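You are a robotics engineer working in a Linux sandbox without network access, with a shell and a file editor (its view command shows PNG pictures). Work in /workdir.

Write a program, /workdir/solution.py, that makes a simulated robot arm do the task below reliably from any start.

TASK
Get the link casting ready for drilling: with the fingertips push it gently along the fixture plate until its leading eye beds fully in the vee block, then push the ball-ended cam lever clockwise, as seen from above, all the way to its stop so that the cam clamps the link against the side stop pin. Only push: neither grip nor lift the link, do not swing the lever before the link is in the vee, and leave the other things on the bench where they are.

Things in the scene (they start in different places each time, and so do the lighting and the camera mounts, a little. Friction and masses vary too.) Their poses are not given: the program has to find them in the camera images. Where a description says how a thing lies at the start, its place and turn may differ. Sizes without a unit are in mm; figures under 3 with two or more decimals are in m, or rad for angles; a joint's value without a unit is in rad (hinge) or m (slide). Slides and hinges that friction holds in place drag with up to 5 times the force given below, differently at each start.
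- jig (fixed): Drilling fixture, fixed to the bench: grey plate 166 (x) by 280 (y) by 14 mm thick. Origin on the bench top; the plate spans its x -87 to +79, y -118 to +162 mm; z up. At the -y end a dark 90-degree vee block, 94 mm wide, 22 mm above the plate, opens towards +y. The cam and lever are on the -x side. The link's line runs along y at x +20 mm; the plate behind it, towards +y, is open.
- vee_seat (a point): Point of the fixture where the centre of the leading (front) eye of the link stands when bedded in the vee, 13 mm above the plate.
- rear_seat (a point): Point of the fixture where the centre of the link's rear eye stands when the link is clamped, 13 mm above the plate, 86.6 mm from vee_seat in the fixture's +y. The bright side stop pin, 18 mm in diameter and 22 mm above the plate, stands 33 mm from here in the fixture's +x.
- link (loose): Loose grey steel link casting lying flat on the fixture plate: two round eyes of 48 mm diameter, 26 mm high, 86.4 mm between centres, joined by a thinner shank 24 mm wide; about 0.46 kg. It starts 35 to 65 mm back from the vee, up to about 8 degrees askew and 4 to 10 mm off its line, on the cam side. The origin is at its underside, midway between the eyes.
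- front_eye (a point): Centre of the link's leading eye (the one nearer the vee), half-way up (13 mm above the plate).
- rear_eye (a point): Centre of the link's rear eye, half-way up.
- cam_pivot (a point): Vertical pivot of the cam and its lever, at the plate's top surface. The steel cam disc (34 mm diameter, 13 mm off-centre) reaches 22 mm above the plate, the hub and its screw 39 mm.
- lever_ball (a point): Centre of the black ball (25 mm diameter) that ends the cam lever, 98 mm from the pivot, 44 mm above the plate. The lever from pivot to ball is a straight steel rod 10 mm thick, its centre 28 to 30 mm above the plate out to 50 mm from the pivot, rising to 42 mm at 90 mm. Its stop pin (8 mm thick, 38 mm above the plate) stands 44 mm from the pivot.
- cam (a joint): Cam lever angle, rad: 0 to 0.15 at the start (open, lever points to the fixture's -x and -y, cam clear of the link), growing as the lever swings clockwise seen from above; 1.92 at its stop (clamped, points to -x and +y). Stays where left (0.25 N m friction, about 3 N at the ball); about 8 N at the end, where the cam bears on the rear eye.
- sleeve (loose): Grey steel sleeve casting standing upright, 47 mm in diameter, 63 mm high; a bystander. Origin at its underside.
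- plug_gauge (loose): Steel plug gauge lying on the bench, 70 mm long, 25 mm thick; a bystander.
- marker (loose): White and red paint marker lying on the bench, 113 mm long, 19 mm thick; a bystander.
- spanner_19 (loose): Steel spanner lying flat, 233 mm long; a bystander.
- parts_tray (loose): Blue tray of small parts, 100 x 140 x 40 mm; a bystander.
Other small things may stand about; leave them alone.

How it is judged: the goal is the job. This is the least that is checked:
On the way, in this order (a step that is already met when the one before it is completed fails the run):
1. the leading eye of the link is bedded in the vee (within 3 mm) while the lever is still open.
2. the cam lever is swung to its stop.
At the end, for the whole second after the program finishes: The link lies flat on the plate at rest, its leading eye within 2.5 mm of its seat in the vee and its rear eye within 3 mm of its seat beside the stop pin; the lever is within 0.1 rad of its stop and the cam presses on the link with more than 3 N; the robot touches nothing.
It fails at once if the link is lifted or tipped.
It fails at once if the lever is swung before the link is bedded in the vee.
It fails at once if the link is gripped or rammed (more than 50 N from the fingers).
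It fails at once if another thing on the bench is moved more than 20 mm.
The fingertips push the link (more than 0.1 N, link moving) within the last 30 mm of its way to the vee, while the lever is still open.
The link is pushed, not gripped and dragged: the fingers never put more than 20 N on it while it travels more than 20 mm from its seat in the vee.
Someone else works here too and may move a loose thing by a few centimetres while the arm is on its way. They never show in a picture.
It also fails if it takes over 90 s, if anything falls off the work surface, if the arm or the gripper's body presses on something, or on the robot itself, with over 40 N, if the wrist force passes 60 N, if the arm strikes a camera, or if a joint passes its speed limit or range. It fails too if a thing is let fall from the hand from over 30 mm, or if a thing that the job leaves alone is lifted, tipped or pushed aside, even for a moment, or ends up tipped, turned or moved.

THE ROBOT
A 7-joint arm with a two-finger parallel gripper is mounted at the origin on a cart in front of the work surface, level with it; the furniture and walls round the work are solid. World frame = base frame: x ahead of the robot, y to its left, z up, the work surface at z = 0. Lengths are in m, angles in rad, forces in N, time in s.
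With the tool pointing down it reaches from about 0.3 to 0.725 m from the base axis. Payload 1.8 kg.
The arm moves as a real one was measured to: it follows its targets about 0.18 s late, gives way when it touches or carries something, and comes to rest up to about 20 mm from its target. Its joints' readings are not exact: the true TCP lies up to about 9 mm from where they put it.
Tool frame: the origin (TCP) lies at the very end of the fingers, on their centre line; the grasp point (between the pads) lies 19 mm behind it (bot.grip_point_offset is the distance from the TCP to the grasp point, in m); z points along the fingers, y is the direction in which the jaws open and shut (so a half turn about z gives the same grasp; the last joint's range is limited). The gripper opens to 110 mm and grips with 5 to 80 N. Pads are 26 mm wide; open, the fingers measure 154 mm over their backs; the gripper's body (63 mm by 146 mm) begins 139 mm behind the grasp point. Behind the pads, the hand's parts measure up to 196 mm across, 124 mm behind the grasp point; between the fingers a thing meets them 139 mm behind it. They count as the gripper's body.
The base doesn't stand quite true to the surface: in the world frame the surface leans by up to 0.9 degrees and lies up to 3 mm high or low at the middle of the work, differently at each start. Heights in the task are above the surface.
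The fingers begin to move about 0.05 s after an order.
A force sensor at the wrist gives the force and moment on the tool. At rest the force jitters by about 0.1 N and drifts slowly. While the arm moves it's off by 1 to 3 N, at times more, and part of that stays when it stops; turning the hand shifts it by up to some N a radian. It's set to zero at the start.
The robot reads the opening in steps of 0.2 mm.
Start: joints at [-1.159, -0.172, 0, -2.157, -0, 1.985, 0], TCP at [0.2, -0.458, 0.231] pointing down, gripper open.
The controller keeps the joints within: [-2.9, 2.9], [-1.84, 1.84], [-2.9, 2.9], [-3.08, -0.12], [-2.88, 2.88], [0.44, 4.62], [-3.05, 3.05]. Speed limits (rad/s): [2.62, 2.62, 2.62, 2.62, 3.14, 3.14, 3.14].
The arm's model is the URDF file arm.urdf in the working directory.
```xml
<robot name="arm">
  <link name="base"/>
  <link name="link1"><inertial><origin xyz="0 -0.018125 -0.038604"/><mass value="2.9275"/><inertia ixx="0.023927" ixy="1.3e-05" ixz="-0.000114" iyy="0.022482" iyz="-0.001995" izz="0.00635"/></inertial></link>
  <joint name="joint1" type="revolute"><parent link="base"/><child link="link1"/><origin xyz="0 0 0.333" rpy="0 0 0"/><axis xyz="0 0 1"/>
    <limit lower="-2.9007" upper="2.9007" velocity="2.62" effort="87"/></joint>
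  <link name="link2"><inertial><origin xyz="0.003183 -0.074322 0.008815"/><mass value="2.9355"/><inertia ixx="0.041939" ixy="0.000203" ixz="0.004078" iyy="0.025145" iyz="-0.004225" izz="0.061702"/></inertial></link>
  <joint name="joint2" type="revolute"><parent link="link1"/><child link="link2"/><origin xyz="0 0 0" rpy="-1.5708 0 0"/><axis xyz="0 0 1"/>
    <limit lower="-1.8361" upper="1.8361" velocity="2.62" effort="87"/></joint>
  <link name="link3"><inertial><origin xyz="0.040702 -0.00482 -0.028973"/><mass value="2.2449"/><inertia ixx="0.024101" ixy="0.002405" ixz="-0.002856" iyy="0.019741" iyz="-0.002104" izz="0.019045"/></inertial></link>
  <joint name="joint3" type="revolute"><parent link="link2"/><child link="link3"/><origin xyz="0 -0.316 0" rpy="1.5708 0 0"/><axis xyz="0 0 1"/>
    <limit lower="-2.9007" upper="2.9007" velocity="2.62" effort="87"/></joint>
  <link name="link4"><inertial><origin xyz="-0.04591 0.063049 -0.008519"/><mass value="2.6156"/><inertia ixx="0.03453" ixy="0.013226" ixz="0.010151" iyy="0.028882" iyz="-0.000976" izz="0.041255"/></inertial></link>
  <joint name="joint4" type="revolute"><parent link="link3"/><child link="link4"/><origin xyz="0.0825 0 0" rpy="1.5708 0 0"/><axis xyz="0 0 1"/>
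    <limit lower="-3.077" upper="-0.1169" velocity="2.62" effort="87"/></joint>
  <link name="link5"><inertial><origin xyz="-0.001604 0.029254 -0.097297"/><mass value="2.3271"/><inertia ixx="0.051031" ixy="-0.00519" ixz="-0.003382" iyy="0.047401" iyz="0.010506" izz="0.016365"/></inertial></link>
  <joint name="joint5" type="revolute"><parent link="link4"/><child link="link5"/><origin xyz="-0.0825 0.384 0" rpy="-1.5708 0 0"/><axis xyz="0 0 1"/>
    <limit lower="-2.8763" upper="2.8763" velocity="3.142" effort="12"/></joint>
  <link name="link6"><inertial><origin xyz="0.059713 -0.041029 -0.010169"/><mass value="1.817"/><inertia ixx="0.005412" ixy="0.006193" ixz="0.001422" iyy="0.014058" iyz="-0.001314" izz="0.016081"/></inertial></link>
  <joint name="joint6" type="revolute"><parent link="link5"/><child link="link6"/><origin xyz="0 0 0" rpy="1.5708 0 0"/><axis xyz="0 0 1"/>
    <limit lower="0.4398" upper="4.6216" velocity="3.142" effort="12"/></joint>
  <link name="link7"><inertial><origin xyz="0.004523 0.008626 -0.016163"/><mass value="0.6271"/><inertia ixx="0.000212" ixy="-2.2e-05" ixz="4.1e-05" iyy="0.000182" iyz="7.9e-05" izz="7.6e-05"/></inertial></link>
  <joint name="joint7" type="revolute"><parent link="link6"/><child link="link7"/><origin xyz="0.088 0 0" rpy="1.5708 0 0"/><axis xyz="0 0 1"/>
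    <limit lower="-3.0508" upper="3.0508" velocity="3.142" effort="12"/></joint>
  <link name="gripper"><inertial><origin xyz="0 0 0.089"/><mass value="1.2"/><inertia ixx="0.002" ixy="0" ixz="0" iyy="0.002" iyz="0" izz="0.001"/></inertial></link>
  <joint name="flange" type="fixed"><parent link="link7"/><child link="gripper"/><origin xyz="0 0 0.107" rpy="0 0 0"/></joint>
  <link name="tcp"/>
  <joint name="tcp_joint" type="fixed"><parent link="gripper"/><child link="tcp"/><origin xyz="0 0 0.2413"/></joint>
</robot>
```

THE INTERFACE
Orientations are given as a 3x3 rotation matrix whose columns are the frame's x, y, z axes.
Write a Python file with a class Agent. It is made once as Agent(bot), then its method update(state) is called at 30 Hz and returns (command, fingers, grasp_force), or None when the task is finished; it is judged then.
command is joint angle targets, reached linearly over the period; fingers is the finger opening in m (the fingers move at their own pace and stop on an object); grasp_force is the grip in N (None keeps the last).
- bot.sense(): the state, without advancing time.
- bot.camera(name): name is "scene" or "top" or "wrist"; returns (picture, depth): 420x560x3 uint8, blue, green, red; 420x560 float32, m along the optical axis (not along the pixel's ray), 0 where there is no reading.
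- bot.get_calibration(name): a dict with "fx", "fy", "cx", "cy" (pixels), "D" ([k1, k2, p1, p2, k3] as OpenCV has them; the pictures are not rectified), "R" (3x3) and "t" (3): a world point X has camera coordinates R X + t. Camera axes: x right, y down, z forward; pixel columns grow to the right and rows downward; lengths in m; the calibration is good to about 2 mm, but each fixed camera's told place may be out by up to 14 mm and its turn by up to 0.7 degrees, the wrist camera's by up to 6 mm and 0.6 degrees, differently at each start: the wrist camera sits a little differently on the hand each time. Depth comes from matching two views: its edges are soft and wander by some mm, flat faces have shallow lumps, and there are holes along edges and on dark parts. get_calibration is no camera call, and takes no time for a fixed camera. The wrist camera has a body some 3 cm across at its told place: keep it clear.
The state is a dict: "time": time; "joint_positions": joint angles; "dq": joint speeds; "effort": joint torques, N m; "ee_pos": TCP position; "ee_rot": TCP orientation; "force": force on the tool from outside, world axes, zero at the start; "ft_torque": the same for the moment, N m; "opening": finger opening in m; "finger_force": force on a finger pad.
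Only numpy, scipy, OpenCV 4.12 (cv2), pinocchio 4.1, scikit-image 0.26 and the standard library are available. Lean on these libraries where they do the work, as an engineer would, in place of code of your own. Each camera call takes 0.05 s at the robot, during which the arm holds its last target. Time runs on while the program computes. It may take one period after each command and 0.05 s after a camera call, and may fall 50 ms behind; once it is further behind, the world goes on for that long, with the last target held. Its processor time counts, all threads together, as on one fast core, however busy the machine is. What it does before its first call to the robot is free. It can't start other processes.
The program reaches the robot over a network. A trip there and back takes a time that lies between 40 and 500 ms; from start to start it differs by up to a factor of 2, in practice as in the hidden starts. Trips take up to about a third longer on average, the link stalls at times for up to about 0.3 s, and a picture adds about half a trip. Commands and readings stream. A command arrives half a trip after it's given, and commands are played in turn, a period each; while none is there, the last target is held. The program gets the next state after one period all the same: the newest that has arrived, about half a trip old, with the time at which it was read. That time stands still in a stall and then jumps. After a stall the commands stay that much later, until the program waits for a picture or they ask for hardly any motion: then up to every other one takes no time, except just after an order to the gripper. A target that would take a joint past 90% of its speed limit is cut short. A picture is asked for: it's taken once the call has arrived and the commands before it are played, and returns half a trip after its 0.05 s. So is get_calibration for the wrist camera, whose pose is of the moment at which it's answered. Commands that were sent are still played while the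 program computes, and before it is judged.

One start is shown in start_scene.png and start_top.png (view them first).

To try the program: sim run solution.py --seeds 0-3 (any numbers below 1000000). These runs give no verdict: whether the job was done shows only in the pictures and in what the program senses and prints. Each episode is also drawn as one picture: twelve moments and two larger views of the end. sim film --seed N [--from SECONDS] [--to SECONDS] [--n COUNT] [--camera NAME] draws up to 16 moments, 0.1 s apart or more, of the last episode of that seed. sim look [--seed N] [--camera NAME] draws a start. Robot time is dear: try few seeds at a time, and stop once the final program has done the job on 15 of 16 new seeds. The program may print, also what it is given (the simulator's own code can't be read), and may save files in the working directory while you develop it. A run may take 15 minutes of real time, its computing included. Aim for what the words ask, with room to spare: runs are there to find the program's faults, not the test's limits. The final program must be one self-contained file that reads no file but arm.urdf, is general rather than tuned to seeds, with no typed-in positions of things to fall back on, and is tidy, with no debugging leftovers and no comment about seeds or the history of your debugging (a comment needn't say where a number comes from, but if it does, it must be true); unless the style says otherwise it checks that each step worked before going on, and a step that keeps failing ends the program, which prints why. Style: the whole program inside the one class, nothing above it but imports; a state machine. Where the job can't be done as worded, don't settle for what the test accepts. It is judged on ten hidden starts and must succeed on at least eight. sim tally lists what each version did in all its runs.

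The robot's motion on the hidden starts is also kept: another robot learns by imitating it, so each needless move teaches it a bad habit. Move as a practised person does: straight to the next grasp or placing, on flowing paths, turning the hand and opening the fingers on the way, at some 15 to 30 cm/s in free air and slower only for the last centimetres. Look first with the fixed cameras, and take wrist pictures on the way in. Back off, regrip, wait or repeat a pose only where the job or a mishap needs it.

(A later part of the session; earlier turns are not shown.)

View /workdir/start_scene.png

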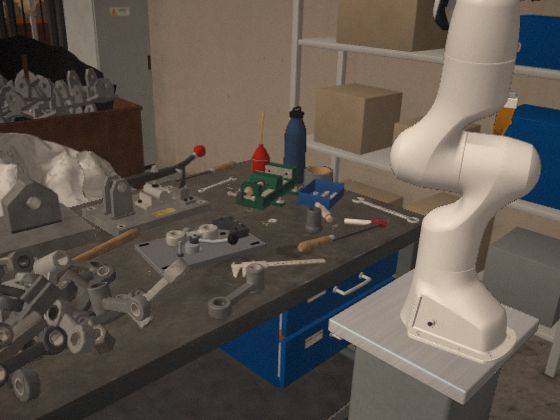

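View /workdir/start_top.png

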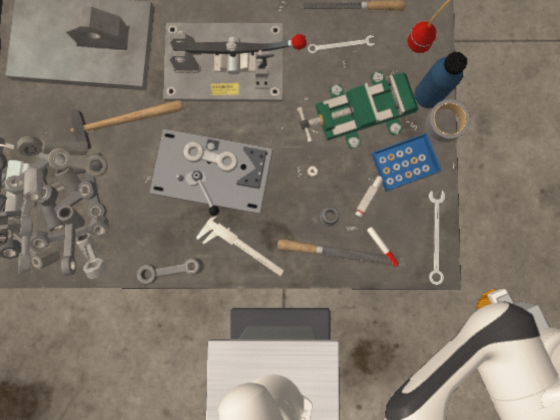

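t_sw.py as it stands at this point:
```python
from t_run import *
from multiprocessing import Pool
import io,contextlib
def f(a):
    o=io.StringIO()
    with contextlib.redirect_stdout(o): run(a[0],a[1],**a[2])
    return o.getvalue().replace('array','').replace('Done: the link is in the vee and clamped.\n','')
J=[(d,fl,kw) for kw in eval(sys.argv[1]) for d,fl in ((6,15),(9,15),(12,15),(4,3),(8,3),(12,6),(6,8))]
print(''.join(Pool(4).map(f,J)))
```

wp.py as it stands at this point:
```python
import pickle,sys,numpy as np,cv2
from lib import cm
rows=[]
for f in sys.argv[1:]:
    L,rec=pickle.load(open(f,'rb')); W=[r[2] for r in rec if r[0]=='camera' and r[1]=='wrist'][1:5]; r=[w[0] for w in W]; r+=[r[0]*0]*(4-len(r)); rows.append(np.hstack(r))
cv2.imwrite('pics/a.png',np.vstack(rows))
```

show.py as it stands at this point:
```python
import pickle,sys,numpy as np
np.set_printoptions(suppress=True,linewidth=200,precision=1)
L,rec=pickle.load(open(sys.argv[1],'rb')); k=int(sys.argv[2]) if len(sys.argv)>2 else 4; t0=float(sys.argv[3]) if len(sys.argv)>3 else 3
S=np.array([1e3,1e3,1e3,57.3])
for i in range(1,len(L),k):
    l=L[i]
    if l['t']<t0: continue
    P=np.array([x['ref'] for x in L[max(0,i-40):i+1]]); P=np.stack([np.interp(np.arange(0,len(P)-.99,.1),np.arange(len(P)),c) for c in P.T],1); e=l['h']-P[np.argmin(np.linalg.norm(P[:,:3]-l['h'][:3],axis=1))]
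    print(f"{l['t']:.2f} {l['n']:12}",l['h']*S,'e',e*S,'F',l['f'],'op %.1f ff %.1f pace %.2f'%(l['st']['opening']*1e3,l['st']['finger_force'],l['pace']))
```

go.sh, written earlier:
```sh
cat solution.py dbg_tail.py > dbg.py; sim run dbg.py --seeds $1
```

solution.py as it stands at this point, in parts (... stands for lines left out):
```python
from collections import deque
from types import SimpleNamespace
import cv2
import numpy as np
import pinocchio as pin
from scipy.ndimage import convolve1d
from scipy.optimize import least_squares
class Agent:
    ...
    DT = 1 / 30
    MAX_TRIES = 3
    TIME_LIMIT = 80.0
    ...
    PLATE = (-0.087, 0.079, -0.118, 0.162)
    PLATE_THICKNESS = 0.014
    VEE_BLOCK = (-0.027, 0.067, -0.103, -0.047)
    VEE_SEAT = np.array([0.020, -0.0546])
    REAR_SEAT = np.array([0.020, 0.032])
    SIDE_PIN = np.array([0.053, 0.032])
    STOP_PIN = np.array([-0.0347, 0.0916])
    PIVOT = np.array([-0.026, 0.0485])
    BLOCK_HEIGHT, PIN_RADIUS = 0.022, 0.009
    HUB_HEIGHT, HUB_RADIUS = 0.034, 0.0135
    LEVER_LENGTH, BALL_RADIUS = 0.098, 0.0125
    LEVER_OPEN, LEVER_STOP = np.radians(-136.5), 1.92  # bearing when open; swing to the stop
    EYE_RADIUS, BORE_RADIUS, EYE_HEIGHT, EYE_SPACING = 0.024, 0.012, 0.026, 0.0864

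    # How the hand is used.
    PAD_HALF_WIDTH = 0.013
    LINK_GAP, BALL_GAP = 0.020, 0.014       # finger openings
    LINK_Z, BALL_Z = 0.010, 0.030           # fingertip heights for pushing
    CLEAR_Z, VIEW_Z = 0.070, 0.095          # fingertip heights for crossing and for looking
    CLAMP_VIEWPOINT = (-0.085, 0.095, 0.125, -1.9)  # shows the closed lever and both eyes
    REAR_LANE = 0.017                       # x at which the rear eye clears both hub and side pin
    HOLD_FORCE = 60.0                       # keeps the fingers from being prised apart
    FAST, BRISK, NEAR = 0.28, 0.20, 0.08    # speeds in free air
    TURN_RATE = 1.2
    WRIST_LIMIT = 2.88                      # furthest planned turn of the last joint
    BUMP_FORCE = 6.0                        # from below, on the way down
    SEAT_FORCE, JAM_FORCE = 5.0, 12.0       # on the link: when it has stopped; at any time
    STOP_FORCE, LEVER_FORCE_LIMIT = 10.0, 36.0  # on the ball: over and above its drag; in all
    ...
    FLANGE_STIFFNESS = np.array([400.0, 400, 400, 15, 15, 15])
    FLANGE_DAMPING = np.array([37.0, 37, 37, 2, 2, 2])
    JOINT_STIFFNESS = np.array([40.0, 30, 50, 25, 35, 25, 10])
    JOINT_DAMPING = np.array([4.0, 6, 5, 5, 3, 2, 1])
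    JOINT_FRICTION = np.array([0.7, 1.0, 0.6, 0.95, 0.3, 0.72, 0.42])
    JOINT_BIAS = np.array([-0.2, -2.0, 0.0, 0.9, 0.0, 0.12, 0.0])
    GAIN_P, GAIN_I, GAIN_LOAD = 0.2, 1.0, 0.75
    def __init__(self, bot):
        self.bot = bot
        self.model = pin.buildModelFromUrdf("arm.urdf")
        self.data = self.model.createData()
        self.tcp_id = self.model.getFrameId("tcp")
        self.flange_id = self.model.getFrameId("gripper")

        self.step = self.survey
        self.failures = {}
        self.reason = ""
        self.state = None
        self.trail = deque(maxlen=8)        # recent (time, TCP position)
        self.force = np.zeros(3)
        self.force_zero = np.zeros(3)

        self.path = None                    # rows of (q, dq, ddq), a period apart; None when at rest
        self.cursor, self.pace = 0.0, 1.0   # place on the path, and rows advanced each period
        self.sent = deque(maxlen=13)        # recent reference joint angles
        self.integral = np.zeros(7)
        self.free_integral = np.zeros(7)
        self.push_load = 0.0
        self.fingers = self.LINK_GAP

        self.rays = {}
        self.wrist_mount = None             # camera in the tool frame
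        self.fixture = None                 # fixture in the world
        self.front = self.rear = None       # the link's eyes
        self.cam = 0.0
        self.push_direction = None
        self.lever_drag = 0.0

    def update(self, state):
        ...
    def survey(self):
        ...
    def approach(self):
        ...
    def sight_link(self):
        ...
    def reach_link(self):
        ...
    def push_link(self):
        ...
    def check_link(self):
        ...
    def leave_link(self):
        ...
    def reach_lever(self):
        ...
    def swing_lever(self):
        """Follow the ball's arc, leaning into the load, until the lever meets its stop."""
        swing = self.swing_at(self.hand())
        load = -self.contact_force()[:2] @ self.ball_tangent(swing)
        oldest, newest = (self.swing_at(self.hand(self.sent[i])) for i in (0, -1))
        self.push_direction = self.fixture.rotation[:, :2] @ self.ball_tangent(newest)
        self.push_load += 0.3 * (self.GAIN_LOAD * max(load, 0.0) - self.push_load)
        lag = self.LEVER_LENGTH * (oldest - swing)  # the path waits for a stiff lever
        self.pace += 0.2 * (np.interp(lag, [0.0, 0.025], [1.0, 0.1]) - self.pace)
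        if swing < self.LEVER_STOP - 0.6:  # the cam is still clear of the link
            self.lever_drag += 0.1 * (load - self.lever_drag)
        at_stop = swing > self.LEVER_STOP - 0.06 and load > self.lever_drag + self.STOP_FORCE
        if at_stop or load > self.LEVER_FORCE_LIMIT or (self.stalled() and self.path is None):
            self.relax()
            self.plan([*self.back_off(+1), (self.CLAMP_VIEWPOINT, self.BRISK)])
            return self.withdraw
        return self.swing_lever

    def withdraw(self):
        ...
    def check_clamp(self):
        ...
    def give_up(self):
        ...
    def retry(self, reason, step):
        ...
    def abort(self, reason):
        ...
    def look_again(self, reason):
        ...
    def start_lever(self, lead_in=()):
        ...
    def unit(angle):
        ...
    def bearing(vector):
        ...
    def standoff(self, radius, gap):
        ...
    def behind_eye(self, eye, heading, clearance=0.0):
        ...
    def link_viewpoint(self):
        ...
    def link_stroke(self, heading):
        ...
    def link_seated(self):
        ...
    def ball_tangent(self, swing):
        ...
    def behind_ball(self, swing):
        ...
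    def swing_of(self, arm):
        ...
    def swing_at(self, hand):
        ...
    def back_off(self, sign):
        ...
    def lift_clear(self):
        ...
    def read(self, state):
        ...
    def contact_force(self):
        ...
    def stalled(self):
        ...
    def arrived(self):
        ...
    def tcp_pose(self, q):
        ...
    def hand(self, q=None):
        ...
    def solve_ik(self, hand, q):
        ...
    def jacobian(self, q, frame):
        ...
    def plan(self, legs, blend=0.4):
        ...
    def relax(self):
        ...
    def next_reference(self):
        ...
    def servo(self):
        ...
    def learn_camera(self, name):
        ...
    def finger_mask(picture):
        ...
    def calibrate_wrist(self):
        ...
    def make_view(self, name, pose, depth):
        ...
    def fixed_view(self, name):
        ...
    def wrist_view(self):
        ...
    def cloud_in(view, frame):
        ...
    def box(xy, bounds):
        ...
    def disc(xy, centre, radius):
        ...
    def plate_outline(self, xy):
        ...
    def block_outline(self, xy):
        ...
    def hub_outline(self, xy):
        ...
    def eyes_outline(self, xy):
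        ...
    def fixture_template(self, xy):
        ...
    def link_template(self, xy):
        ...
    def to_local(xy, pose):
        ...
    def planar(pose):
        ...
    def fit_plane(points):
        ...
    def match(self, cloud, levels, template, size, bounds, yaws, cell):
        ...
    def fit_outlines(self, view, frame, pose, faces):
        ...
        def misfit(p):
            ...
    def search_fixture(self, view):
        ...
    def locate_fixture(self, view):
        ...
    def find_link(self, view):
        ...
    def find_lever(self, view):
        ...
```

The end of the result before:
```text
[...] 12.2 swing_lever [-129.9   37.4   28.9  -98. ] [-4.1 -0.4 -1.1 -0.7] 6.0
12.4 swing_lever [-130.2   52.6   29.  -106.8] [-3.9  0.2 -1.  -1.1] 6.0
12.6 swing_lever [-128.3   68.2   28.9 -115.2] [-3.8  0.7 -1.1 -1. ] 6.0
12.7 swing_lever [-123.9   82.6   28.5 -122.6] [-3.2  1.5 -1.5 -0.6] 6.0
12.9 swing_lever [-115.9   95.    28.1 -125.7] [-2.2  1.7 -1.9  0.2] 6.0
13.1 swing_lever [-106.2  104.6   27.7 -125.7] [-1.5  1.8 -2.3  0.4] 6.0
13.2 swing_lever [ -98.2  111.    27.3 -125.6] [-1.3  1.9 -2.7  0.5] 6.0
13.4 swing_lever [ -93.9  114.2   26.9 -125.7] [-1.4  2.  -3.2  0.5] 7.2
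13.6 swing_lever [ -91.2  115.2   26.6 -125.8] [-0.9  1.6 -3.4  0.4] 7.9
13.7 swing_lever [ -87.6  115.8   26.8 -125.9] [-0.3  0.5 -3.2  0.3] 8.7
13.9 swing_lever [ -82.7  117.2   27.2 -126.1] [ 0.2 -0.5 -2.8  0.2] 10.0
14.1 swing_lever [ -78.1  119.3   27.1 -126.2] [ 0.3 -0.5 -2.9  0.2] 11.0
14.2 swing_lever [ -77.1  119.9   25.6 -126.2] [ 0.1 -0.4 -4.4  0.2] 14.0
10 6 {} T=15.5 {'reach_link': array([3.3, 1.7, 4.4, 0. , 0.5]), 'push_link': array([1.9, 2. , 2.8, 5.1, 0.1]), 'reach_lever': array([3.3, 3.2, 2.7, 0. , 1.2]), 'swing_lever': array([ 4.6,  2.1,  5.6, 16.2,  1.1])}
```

```bash
cd /workdir; sed -i 's/deque(maxlen=13)/deque(maxlen=16)/; s/LINK_Z, BALL_Z = 0.010/LINK_Z, BALL_Z = 0.012/; s/np.interp(lag, \[0.0, 0.025\]/np.interp(lag, [-0.002, 0.018]/' solution.py; OMP_NUM_THREADS=1 python t_sw.py "[{}]" | sed "s/'reach_link.*'push/'push/; s/'reach_lever.*'swing/'swing/"; sh go.sh 6-9
```

```text
6 15 {} T=15.4 {'push_link': ([1.7, 1.9, 3.1, 5.2, 0.1]), 'swing_lever': ([ 6.6,  4.5,  4. , 25.1,  1. ])}
9 15 {} T=16.0 {'push_link': ([1.9, 2. , 3. , 5.1, 0.1]), 'swing_lever': ([ 8.1,  5.1,  5.4, 24.9,  1.1])}
12 15 {} T=16.4 {'push_link': ([1.8, 1.8, 3.1, 5.3, 0.1]), 'swing_lever': ([13.1,  6.1,  6.5, 25.5,  1.1])}
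4 3 {} T=14.4 {'push_link': ([1.8, 1.9, 3. , 5. , 0.1]), 'swing_lever': ([ 1.5,  1.4,  3.9, 13.7,  1.1])}
8 3 {} T=15.1 {'push_link': ([1.8, 1.9, 3.1, 5.1, 0.1]), 'swing_lever': ([ 1.3,  1.7,  4.5, 12.9,  1.1])}
12 6 {} T=15.9 {'push_link': ([1.8, 1.8, 3.1, 5.3, 0.1]), 'swing_lever': ([ 4.8,  2.2,  6.1, 16. ,  1.1])}
6 8 {} T=15.0 {'push_link': ([1.7, 1.9, 3.1, 5.2, 0.1]), 'swing_lever': ([ 3.6,  3.5,  3.9, 18. ,  1. ])}

seed 6: ran (16.32 s, 0.38 s of it while the program computed)
  peaks (forces smoothed over 0.04 s; joint_speed as a share of its limit): {'wrist_N': 25.36, 'joint_speed': 0.39}
  printed:
    0.0 survey>approach fx [573.1  74.1  20.2] -4.0 front [20.7 -3.8] rear [12.9 82.2] cam 0.000
    3.9 sight_link>reach_link fx [583.1  66.1  18.3] -3.7 front [15.1 -4.5] rear [18.8 81.8] cam 0.082
    7.6 push_link>check_link hand [ 16.5  66.3  10.3 -87.9] F [-0.1  5.2 -0.3] swing 3.122
    7.6 check_link>leave_link fx [582.6  66.4  17.4] -3.6 front [ 20.  -54.9] rear [18.1 31.5] cam 0.094
    13.5 swing_lever>withdraw hand [ -81.8  126.1   30.6 -139.3] F [-16.7  -3.5   7.6] swing 1.941
    Done: the link is in the vee and clamped.
    14.5 check_clamp>END fx [583.1  66.6  20.2] -3.1 front [ 19.7 -55.4] rear [19.6 31. ] cam 1.920
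    data/r4057.pkl
seed 7: ran (17.07 s, 0.31 s of it while the program computed)
  peaks (forces smoothed over 0.04 s; joint_speed as a share of its limit): {'wrist_N': 31.78, 'joint_speed': 0.36}
  printed:
    0.0 survey>approach fx [572.7 157.8  16.3] -8.0 front [21.2 10.8] rear [ 2.8 95.2] cam 0.000
    4.2 sight_link>reach_link fx [577.4 153.2  21.7] -7.8 front [15.4  6.8] rear [ 7.9 92.9] cam 0.099
    7.9 push_link>check_link hand [ 16.1  66.1  11.  -87.8] F [-0.1  5.2 -0.8] swing 3.119
    8.0 check_link>leave_link fx [576.9 153.3  21. ] -7.6 front [ 19.9 -54.8] rear [17.8 31.5] cam 0.112
    14.2 swing_lever>withdraw hand [ -81.7  122.5   31.  -127.3] F [-20.2  -5.4   6.1] swing 1.908
    Done: the link is in the vee and clamped.
    15.2 check_clamp>END fx [577.2 154.   22.8] -7.5 front [ 19.5 -55.4] rear [19.5 31. ] cam 1.916
    data/r7793.pkl
seed 8: ran (16.48 s, 0.53 s of it while the program computed)
  peaks (forces smoothed over 0.04 s; joint_speed as a share of its limit): {'wrist_N': 11.37, 'joint_speed': 0.39}
  printed:
    0.0 survey>approach fx [615.1  88.   19.5] 8.0 front [-8.7 -1. ] rear [19.4 80.7] cam 0.000
    4.0 sight_link>reach_link fx [618.   88.2  16.7] 7.7 front [-12.2  -2.1] rear [16.  79.6] cam 0.008
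    6.6 push_link>check_link hand [ 22.2  92.9  10.  -91.4] F [ 1.   6.  -1.4] swing 2.954
    Trying again: the link is not bedded in the vee.
    6.7 check_link>approach fx [618.4  88.6  16. ] 8.2 front [-15.3 -24.3] rear [14.3 56.8] cam 0.009
    8.0 sight_link>reach_link fx [616.2  87.3  16.2] 7.6 front [-15.8 -25. ] rear [13.9 56.2] cam -0.003
    9.9 push_link>check_link hand [ 26.1  91.6  10.6 -98.1] F [ 1.6  5.8 -1.3] swing 3.026
    Trying again: the link is not bedded in the vee.
    9.9 check_link>approach fx [620.1  89.8  16.2] 9.4 front [-15.1 -24.4] rear [15.6 56.3] cam 0.008
    11.3 sight_link>reach_link fx [616.   88.4  15.1] 7.9 front [-15.8 -25. ] rear [15.1 55.7] cam -0.003
    13.7 push_link>check_link hand [ 23.3  90.8  12.6 -88.6] F [ 1.9  9.1 -1. ] swing 2.969
    13.7 check_link>give_up fx [617.   87.8  15.4] 7.5 front [-14.9 -24.6] rear [16.9 55.7] cam 0.010
    Gave up: the link is not bedded in the vee.
    data/r8048.pkl
seed 9: ran (16.11 s, 0.28 s of it while the program computed)
  peaks (forces smoothed over 0.04 s; joint_speed as a share of its limit): {'wrist_N': 27.19, 'joint_speed': 0.44}
  printed:
    0.0 survey>approach fx [615.1 158.1  10.5] 8.0 front [  1.6 -17.1] rear [16.8 68. ] cam 0.000
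    4.1 sight_link>reach_link fx [602.4 142.9  15.5] 7.5 front [  0.5 -12.9] rear [15.6 72.2] cam -0.007
    7.3 push_link>check_link hand [ 16.6  67.8   9.7 -88.2] F [ 0.   5.2 -1.3] swing 3.107
    7.4 check_link>leave_link fx [601.9 144.8  14.3] 7.8 front [ 20.1 -54.8] rear [18.1 31.6] cam -0.006
    13.4 swing_lever>withdraw hand [ -82.7  127.1   31.3 -144.3] F [-18.2  -5.5   7.4] swing 1.941
    Done: the link is in the vee and clamped.
    14.4 check_clamp>END fx [601.2 144.   15.8] 8.2 front [ 19.8 -55.8] rear [19.5 30.6] cam 1.903
    data/r8079.pkl
seed 6 drawn, picture: /workdir/pics/film_20_6.png
seed 7 drawn, picture: /workdir/pics/film_20_7.png
seed 8 drawn, picture: /workdir/pics/film_20_8.png
seed 9 drawn, picture: /workdir/pics/film_20_9.png
4 run
```

```bash
cd /workdir; python wp.py data/r8048.pkl data/r8079.pkl; python show.py data/r8048.pkl 3 4.5 | head -30
```

View /workdir/pics/a.png

```text
4.58 reach_link   [ 16.9 113.9  94.8 -89.5] e [-1.7  3.4 -1.1  0.5] F [-0.3 -0.2  0. ] op 20.0 ff 0.0 pace 1.00
4.66 reach_link   [ 17.  113.9  94.8 -89.5] e [-1.7  3.4 -1.   0.5] F [-0.5 -0.6 -0. ] op 20.0 ff 0.0 pace 1.00
4.77 reach_link   [ 17.  113.9  94.8 -89.5] e [-0.1  3.   0.5  1.9] F [-0.5 -0.6 -0. ] op 20.0 ff 0.0 pace 1.00
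4.88 reach_link   [ 16.8 113.2  93.9 -90. ] e [-0.6  2.1  0.4  1.7] F [-0.3 -0.6  0.8] op 20.0 ff 0.0 pace 1.00
4.97 reach_link   [ 16.7 112.7  87.5 -92.5] e [-2.1  0.4 -0.8  1.1] F [-1.3 -0.9  1.3] op 20.0 ff 0.0 pace 1.00
5.07 reach_link   [ 19.4 114.3  75.9 -97.2] e [-2.7 -0.5 -0.8  0.5] F [-1.4 -0.8  0.8] op 20.0 ff 0.0 pace 1.00
5.17 reach_link   [  24.4  118.2   58.1 -104.1] e [-2.4 -0.5 -0.8 -0.3] F [-1.2 -0.8 -0.1] op 20.0 ff 0.0 pace 1.00
5.27 reach_link   [  27.8  121.3   44.5 -108.1] e [-1.9  0.3 -0.2 -0.4] F [-0.4  0.1 -0.9] op 20.0 ff 0.0 pace 1.00
5.38 reach_link   [  29.3  122.9   31.8 -109.6] e [-1.4  1.   0.1 -0.5] F [-1.  -0.2 -1. ] op 20.0 ff 0.0 pace 1.00
5.47 reach_link   [  29.9  123.2   22.9 -109.6] e [-0.8  1.4 -0.1 -0.5] F [-0.4 -0.6 -0.5] op 20.0 ff 0.0 pace 1.00
5.58 reach_link   [  30.1  123.2   15.3 -109.5] e [-0.3  2.2 -0.9 -0.4] F [-0.6 -0.5 -0.7] op 20.0 ff 0.0 pace 1.00
5.67 push_link    [  29.9  122.3   10.7 -109.4] e [-0.1  2.6 -2.9 -0.3] F [-0.7 -0.4 -0.9] op 20.0 ff 0.0 pace 1.00
5.78 push_link    [  29.2  118.8    8.3 -109.2] e [-0.   1.4 -4.  -0.1] F [-0.6 -0.3 -0.4] op 20.0 ff 0.0 pace 1.00
5.87 push_link    [  28.4  114.7    7.5 -108.5] e [ 0.2 -0.1 -4.5  0.2] F [-0.6 -0.3 -0.2] op 20.0 ff 0.0 pace 1.00
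5.97 push_link    [  27.6  110.     7.5 -106.8] e [ 0.8 -0.3 -4.5  0.8] F [-0.2  0.4 -0.4] op 20.0 ff 0.8 pace 1.00
6.07 push_link    [  26.6  106.4    7.8 -104.7] e [ 0.9 -0.3 -4.2  1.2] F [-0.6 -0.1 -0.5] op 20.0 ff 0.4 pace 1.00
6.17 push_link    [  25.   102.     8.3 -102.1] e [ 0.7 -0.2 -3.7  1.3] F [-0.4  0.  -0.4] op 20.0 ff 0.3 pace 1.00
6.28 push_link    [ 23.4  97.9   8.9 -99.8] e [ 0.5 -0.2 -3.1  1.3] F [-0.6  0.1 -0.3] op 20.0 ff 0.3 pace 1.00
6.36 push_link    [ 22.2  94.4   9.3 -97.8] e [ 0.5 -0.2 -2.7  1.2] F [-0.   0.5 -0.5] op 20.0 ff 0.3 pace 1.00
6.47 push_link    [ 22.9  92.6  10.2 -95.2] e [ 1.5 -0.4 -1.9  3.1] F [ 0.7  3.8 -1.1] op 20.0 ff 2.4 pace 1.00
6.58 push_link    [ 22.6  92.8  10.1 -92.8] e [ 1.3 -0.4 -1.9  5.5] F [ 0.8  5.  -1.6] op 20.0 ff 2.9 pace 1.00
6.67 check_link   [ 22.   93.7  10.8 -90.1] e [0. 0. 0. 0.] F [ 0.7  4.7 -1.4] op 20.0 ff 3.4 pace 1.00
7.06 approach     [ 22.1  96.4   8.8 -90.9] e [ 0.1  2.5 -2.  -0.8] F [-0.3  0.5 -0.5] op 20.0 ff 0.0 pace 1.00
7.16 approach     [ 22.5  95.8   7.8 -91. ] e [ 0.5  0.8 -3.2 -0.9] F [-0.4 -0.5 -0.3] op 20.0 ff 0.0 pace 1.00
7.26 approach     [ 22.7  95.6   7.7 -90.7] e [ 0.7  0.7 -3.3 -0.6] F [-0.6 -0.8 -0.4] op 20.0 ff 0.0 pace 1.00
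7.35 approach     [ 22.8  97.    8.  -90.5] e [ 0.8  1.3 -3.2 -0.4] F [-0.6 -1.2 -0.6] op 20.0 ff 0.0 pace 1.00
7.45 approach     [ 23.1 100.5  10.1 -90.2] e [-0.5  0.2 -1.9 12.1] F [-0.9 -0.8 -1. ] op 20.0 ff 0.0 pace 1.00
7.55 approach     [ 24.1 103.9  17.5 -89.9] e [ 2.   2.5 -1.1  0.2] F [-0.5 -0.3 -1.1] op 20.0 ff 0.0 pace 1.00
7.66 approach     [ 25.  105.5  33.8 -89.8] e [2.8 2.  0.2 0.3] F [-0.6  0.3 -1.3] op 20.0 ff 0.0 pace 1.00
7.76 approach     [ 25.3 104.9  53.3 -89.8] e [ 3.   1.2 -0.1  0.3] F [-0.4  0.2 -0.3] op 20.0 ff 0.0 pace 1.00
Exception ignored on flushing sys.stdout:
BrokenPipeError: [Errno 32] Broken pipe
```

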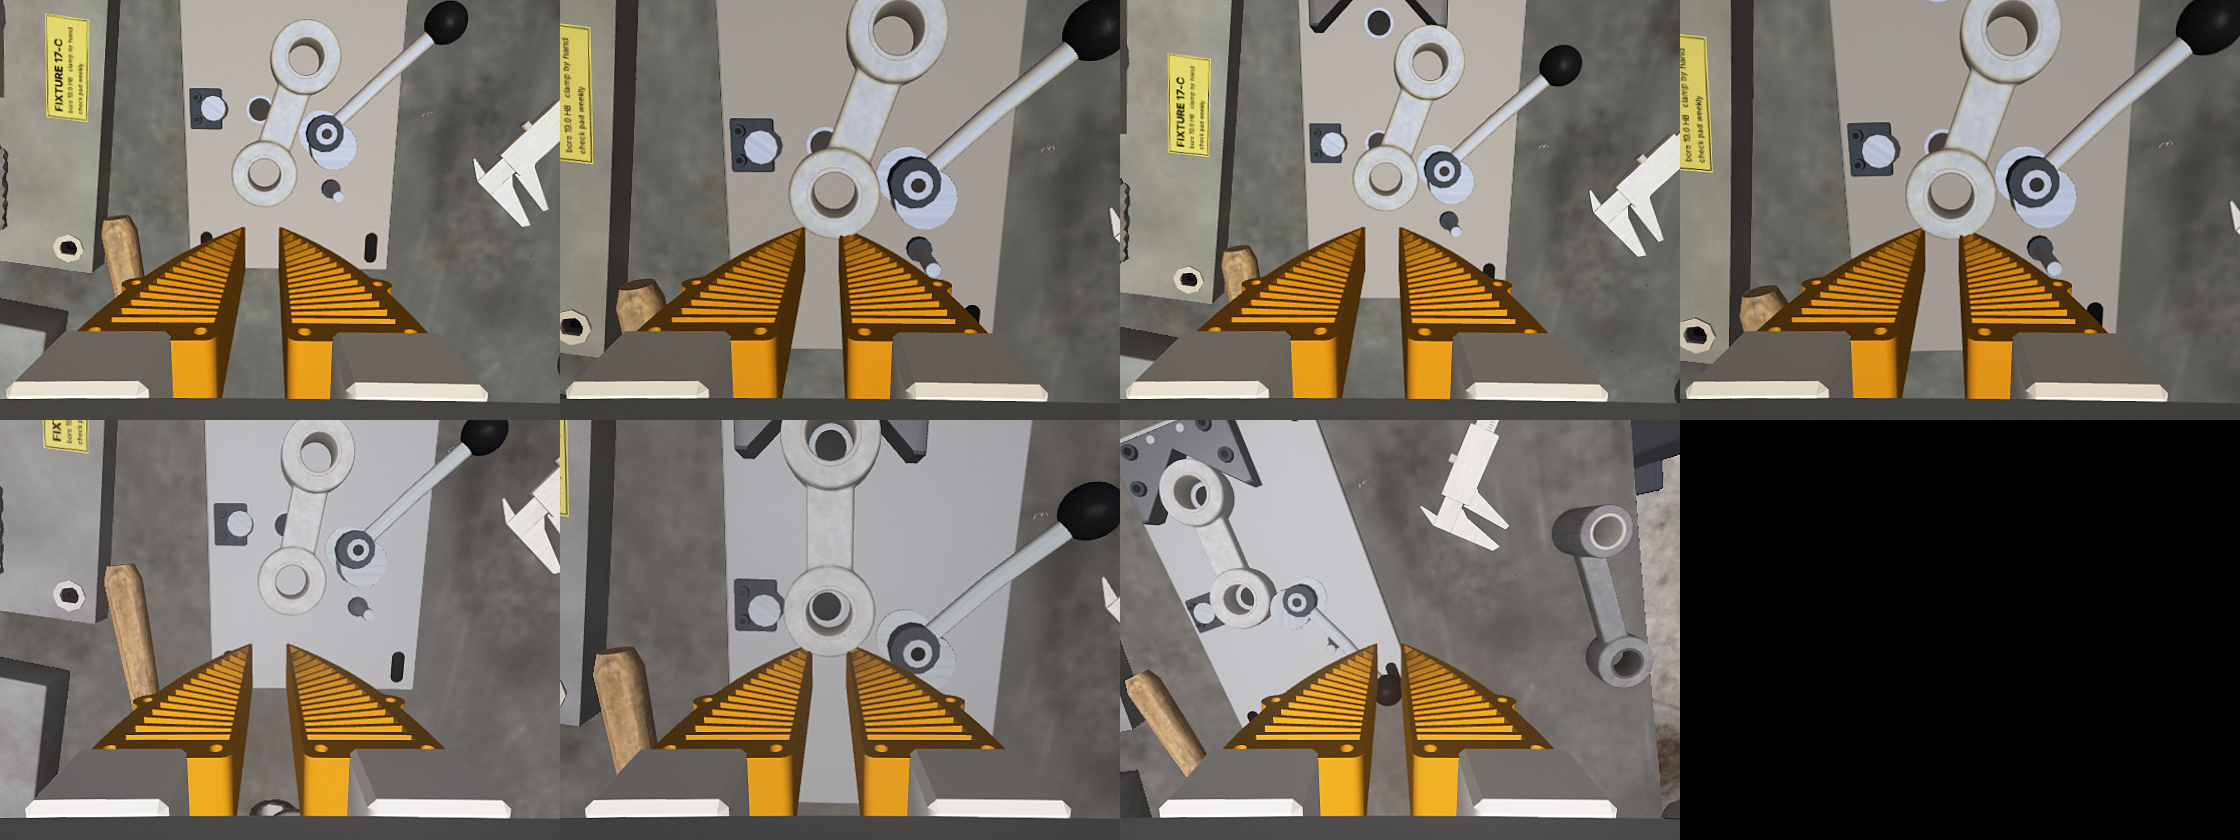

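```bash
cd /workdir; cat solution.py > probe3.py; cat >> probe3.py <<'E'

_B=Agent
class Agent(_B):
    def update(s,st):
        s.read(st); v=s.fixed_view('top'); ok=s.search_fixture(v)
        p=s.fit_outlines(v,s.fixture,np.zeros(3),[(0.0,0.007,s.plate_outline),(s.BLOCK_HEIGHT,0.011,s.block_outline)]); s.fixture=s.fixture*s.planar(p)
        ok2=s.find_link(v)
        print(ok,ok2,(s.fixture.translation*1e3).round(0),round(np.degrees(s.bearing(s.fixture.rotation[:,0]))),'front',(s.front*1e3).round(0),'rear',(s.rear*1e3).round(0),'skew',round(np.degrees(s.bearing(s.front-s.rear))+90))
E
sim run probe3.py --seeds 10-39 | grep -v -e peaks -e printed | paste - - | cut -c1-8,20-
```

```text
seed 10:s)	    True True [546.  31.  11.] -11 front [ 25. -15.] rear [ 5. 69.] skew 13
seed 11:s)	    True True [530.   3.   9.] -13 front [15.  9.] rear [20. 95.] skew -3
seed 12:s)	    True True [563. 162.  14.] -10 front [ 9. -6.] rear [18. 80.] skew -6
seed 13:s, 0.06 s of it while the program computed)	    True True [572.  80.  22.] -7 front [-4. -1.] rear [22. 81.] skew -17
seed 14:s, 0.08 s of it while the program computed)	    True True [574. 120.  18.] 11 front [19. -2.] rear [17. 85.] skew 1
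seed 15:)	    True True [550.  66.  17.] -13 front [-12.   4.] rear [23. 83.] skew -24
seed 16:, 0.05 s of it while the program computed)	    True True [558. 112.  12.] -5 front [ 9. -5.] rear [14. 81.] skew -4
seed 17:s)	    True True [562. 120.  14.] -3 front [23.  7.] rear [30. 93.] skew -5
seed 18:s)	    True True [554.  45.   5.] -12 front [23. -1.] rear [ 5. 84.] skew 11
seed 19:s, 0.08 s of it while the program computed)	    True True [583.  57.  11.] -12 front [10.  6.] rear [ 7. 92.] skew 2
seed 20:s)	    True True [605.  55.  27.] 0 front [ 17. -11.] rear [ 9. 75.] skew 5
seed 21:s, 0.07 s of it while the program computed)	    True True [550.  30.  32.] -12 front [8. 9.] rear [37. 90.] skew -20
seed 22:s)	    True True [578.  86.  16.] 4 front [20. 10.] rear [ 7. 95.] skew 9
seed 23:s)	    True True [583.  44.  19.] -12 front [15.  7.] rear [ 9. 93.] skew 4
seed 24:s)	    True True [560. 136.  14.] 0 front [ 4. -0.] rear [17. 85.] skew -9
seed 25:s, 0.07 s of it while the program computed)	    True True [607.  36.   2.] -4 front [ 19. -11.] rear [ 1. 74.] skew 12
seed 26:s)	    True True [591.  90.   6.] 4 front [16. -0.] rear [21. 86.] skew -4
seed 27:s)	    True True [595.  98.  16.] -5 front [9. 8.] rear [15. 94.] skew -4
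seed 28:s)	    True True [586. 164.  20.] -13 front [18. -9.] rear [ 3. 76.] skew 10
seed 29:s)	    True True [577.  89.   2.] -7 front [14. 22.] rear [  8. 109.] skew 4
seed 30:s)	    True True [549.  91.  -2.] 3 front [ 8. 10.] rear [24. 95.] skew -11
seed 31:s)	    True True [588. 122.  26.] -1 front [ 14. -19.] rear [20. 67.] skew -3
seed 32:s)	    True True [586.  79.  25.] -5 front [ 5. -8.] rear [19. 77.] skew -9
seed 33:s)	    True True [585.  78.  18.] -7 front [  4. -19.] rear [15. 66.] skew -7
seed 34:s)	    True True [569. 127.   6.] 4 front [12. 12.] rear [15. 98.] skew -2
seed 35:s)	    True True [606. 180.  25.] 13 front [ 15. -15.] rear [ 1. 71.] skew 10
seed 36:s, 0.06 s of it while the program computed)	    True True [568.  70.  11.] -2 front [31. -7.] rear [22. 79.] skew 6
seed 37:s)	    True True [571. 186.  12.] 5 front [18. 11.] rear [17. 97.] skew 0
seed 38:s)	    True True [592. 134.  18.] 3 front [  1. -14.] rear [17. 71.] skew -11
seed 39:)	    True True [570.  58.  19.] -6 front [14.  6.] rear [ 8. 92.] skew 4
30 run
```

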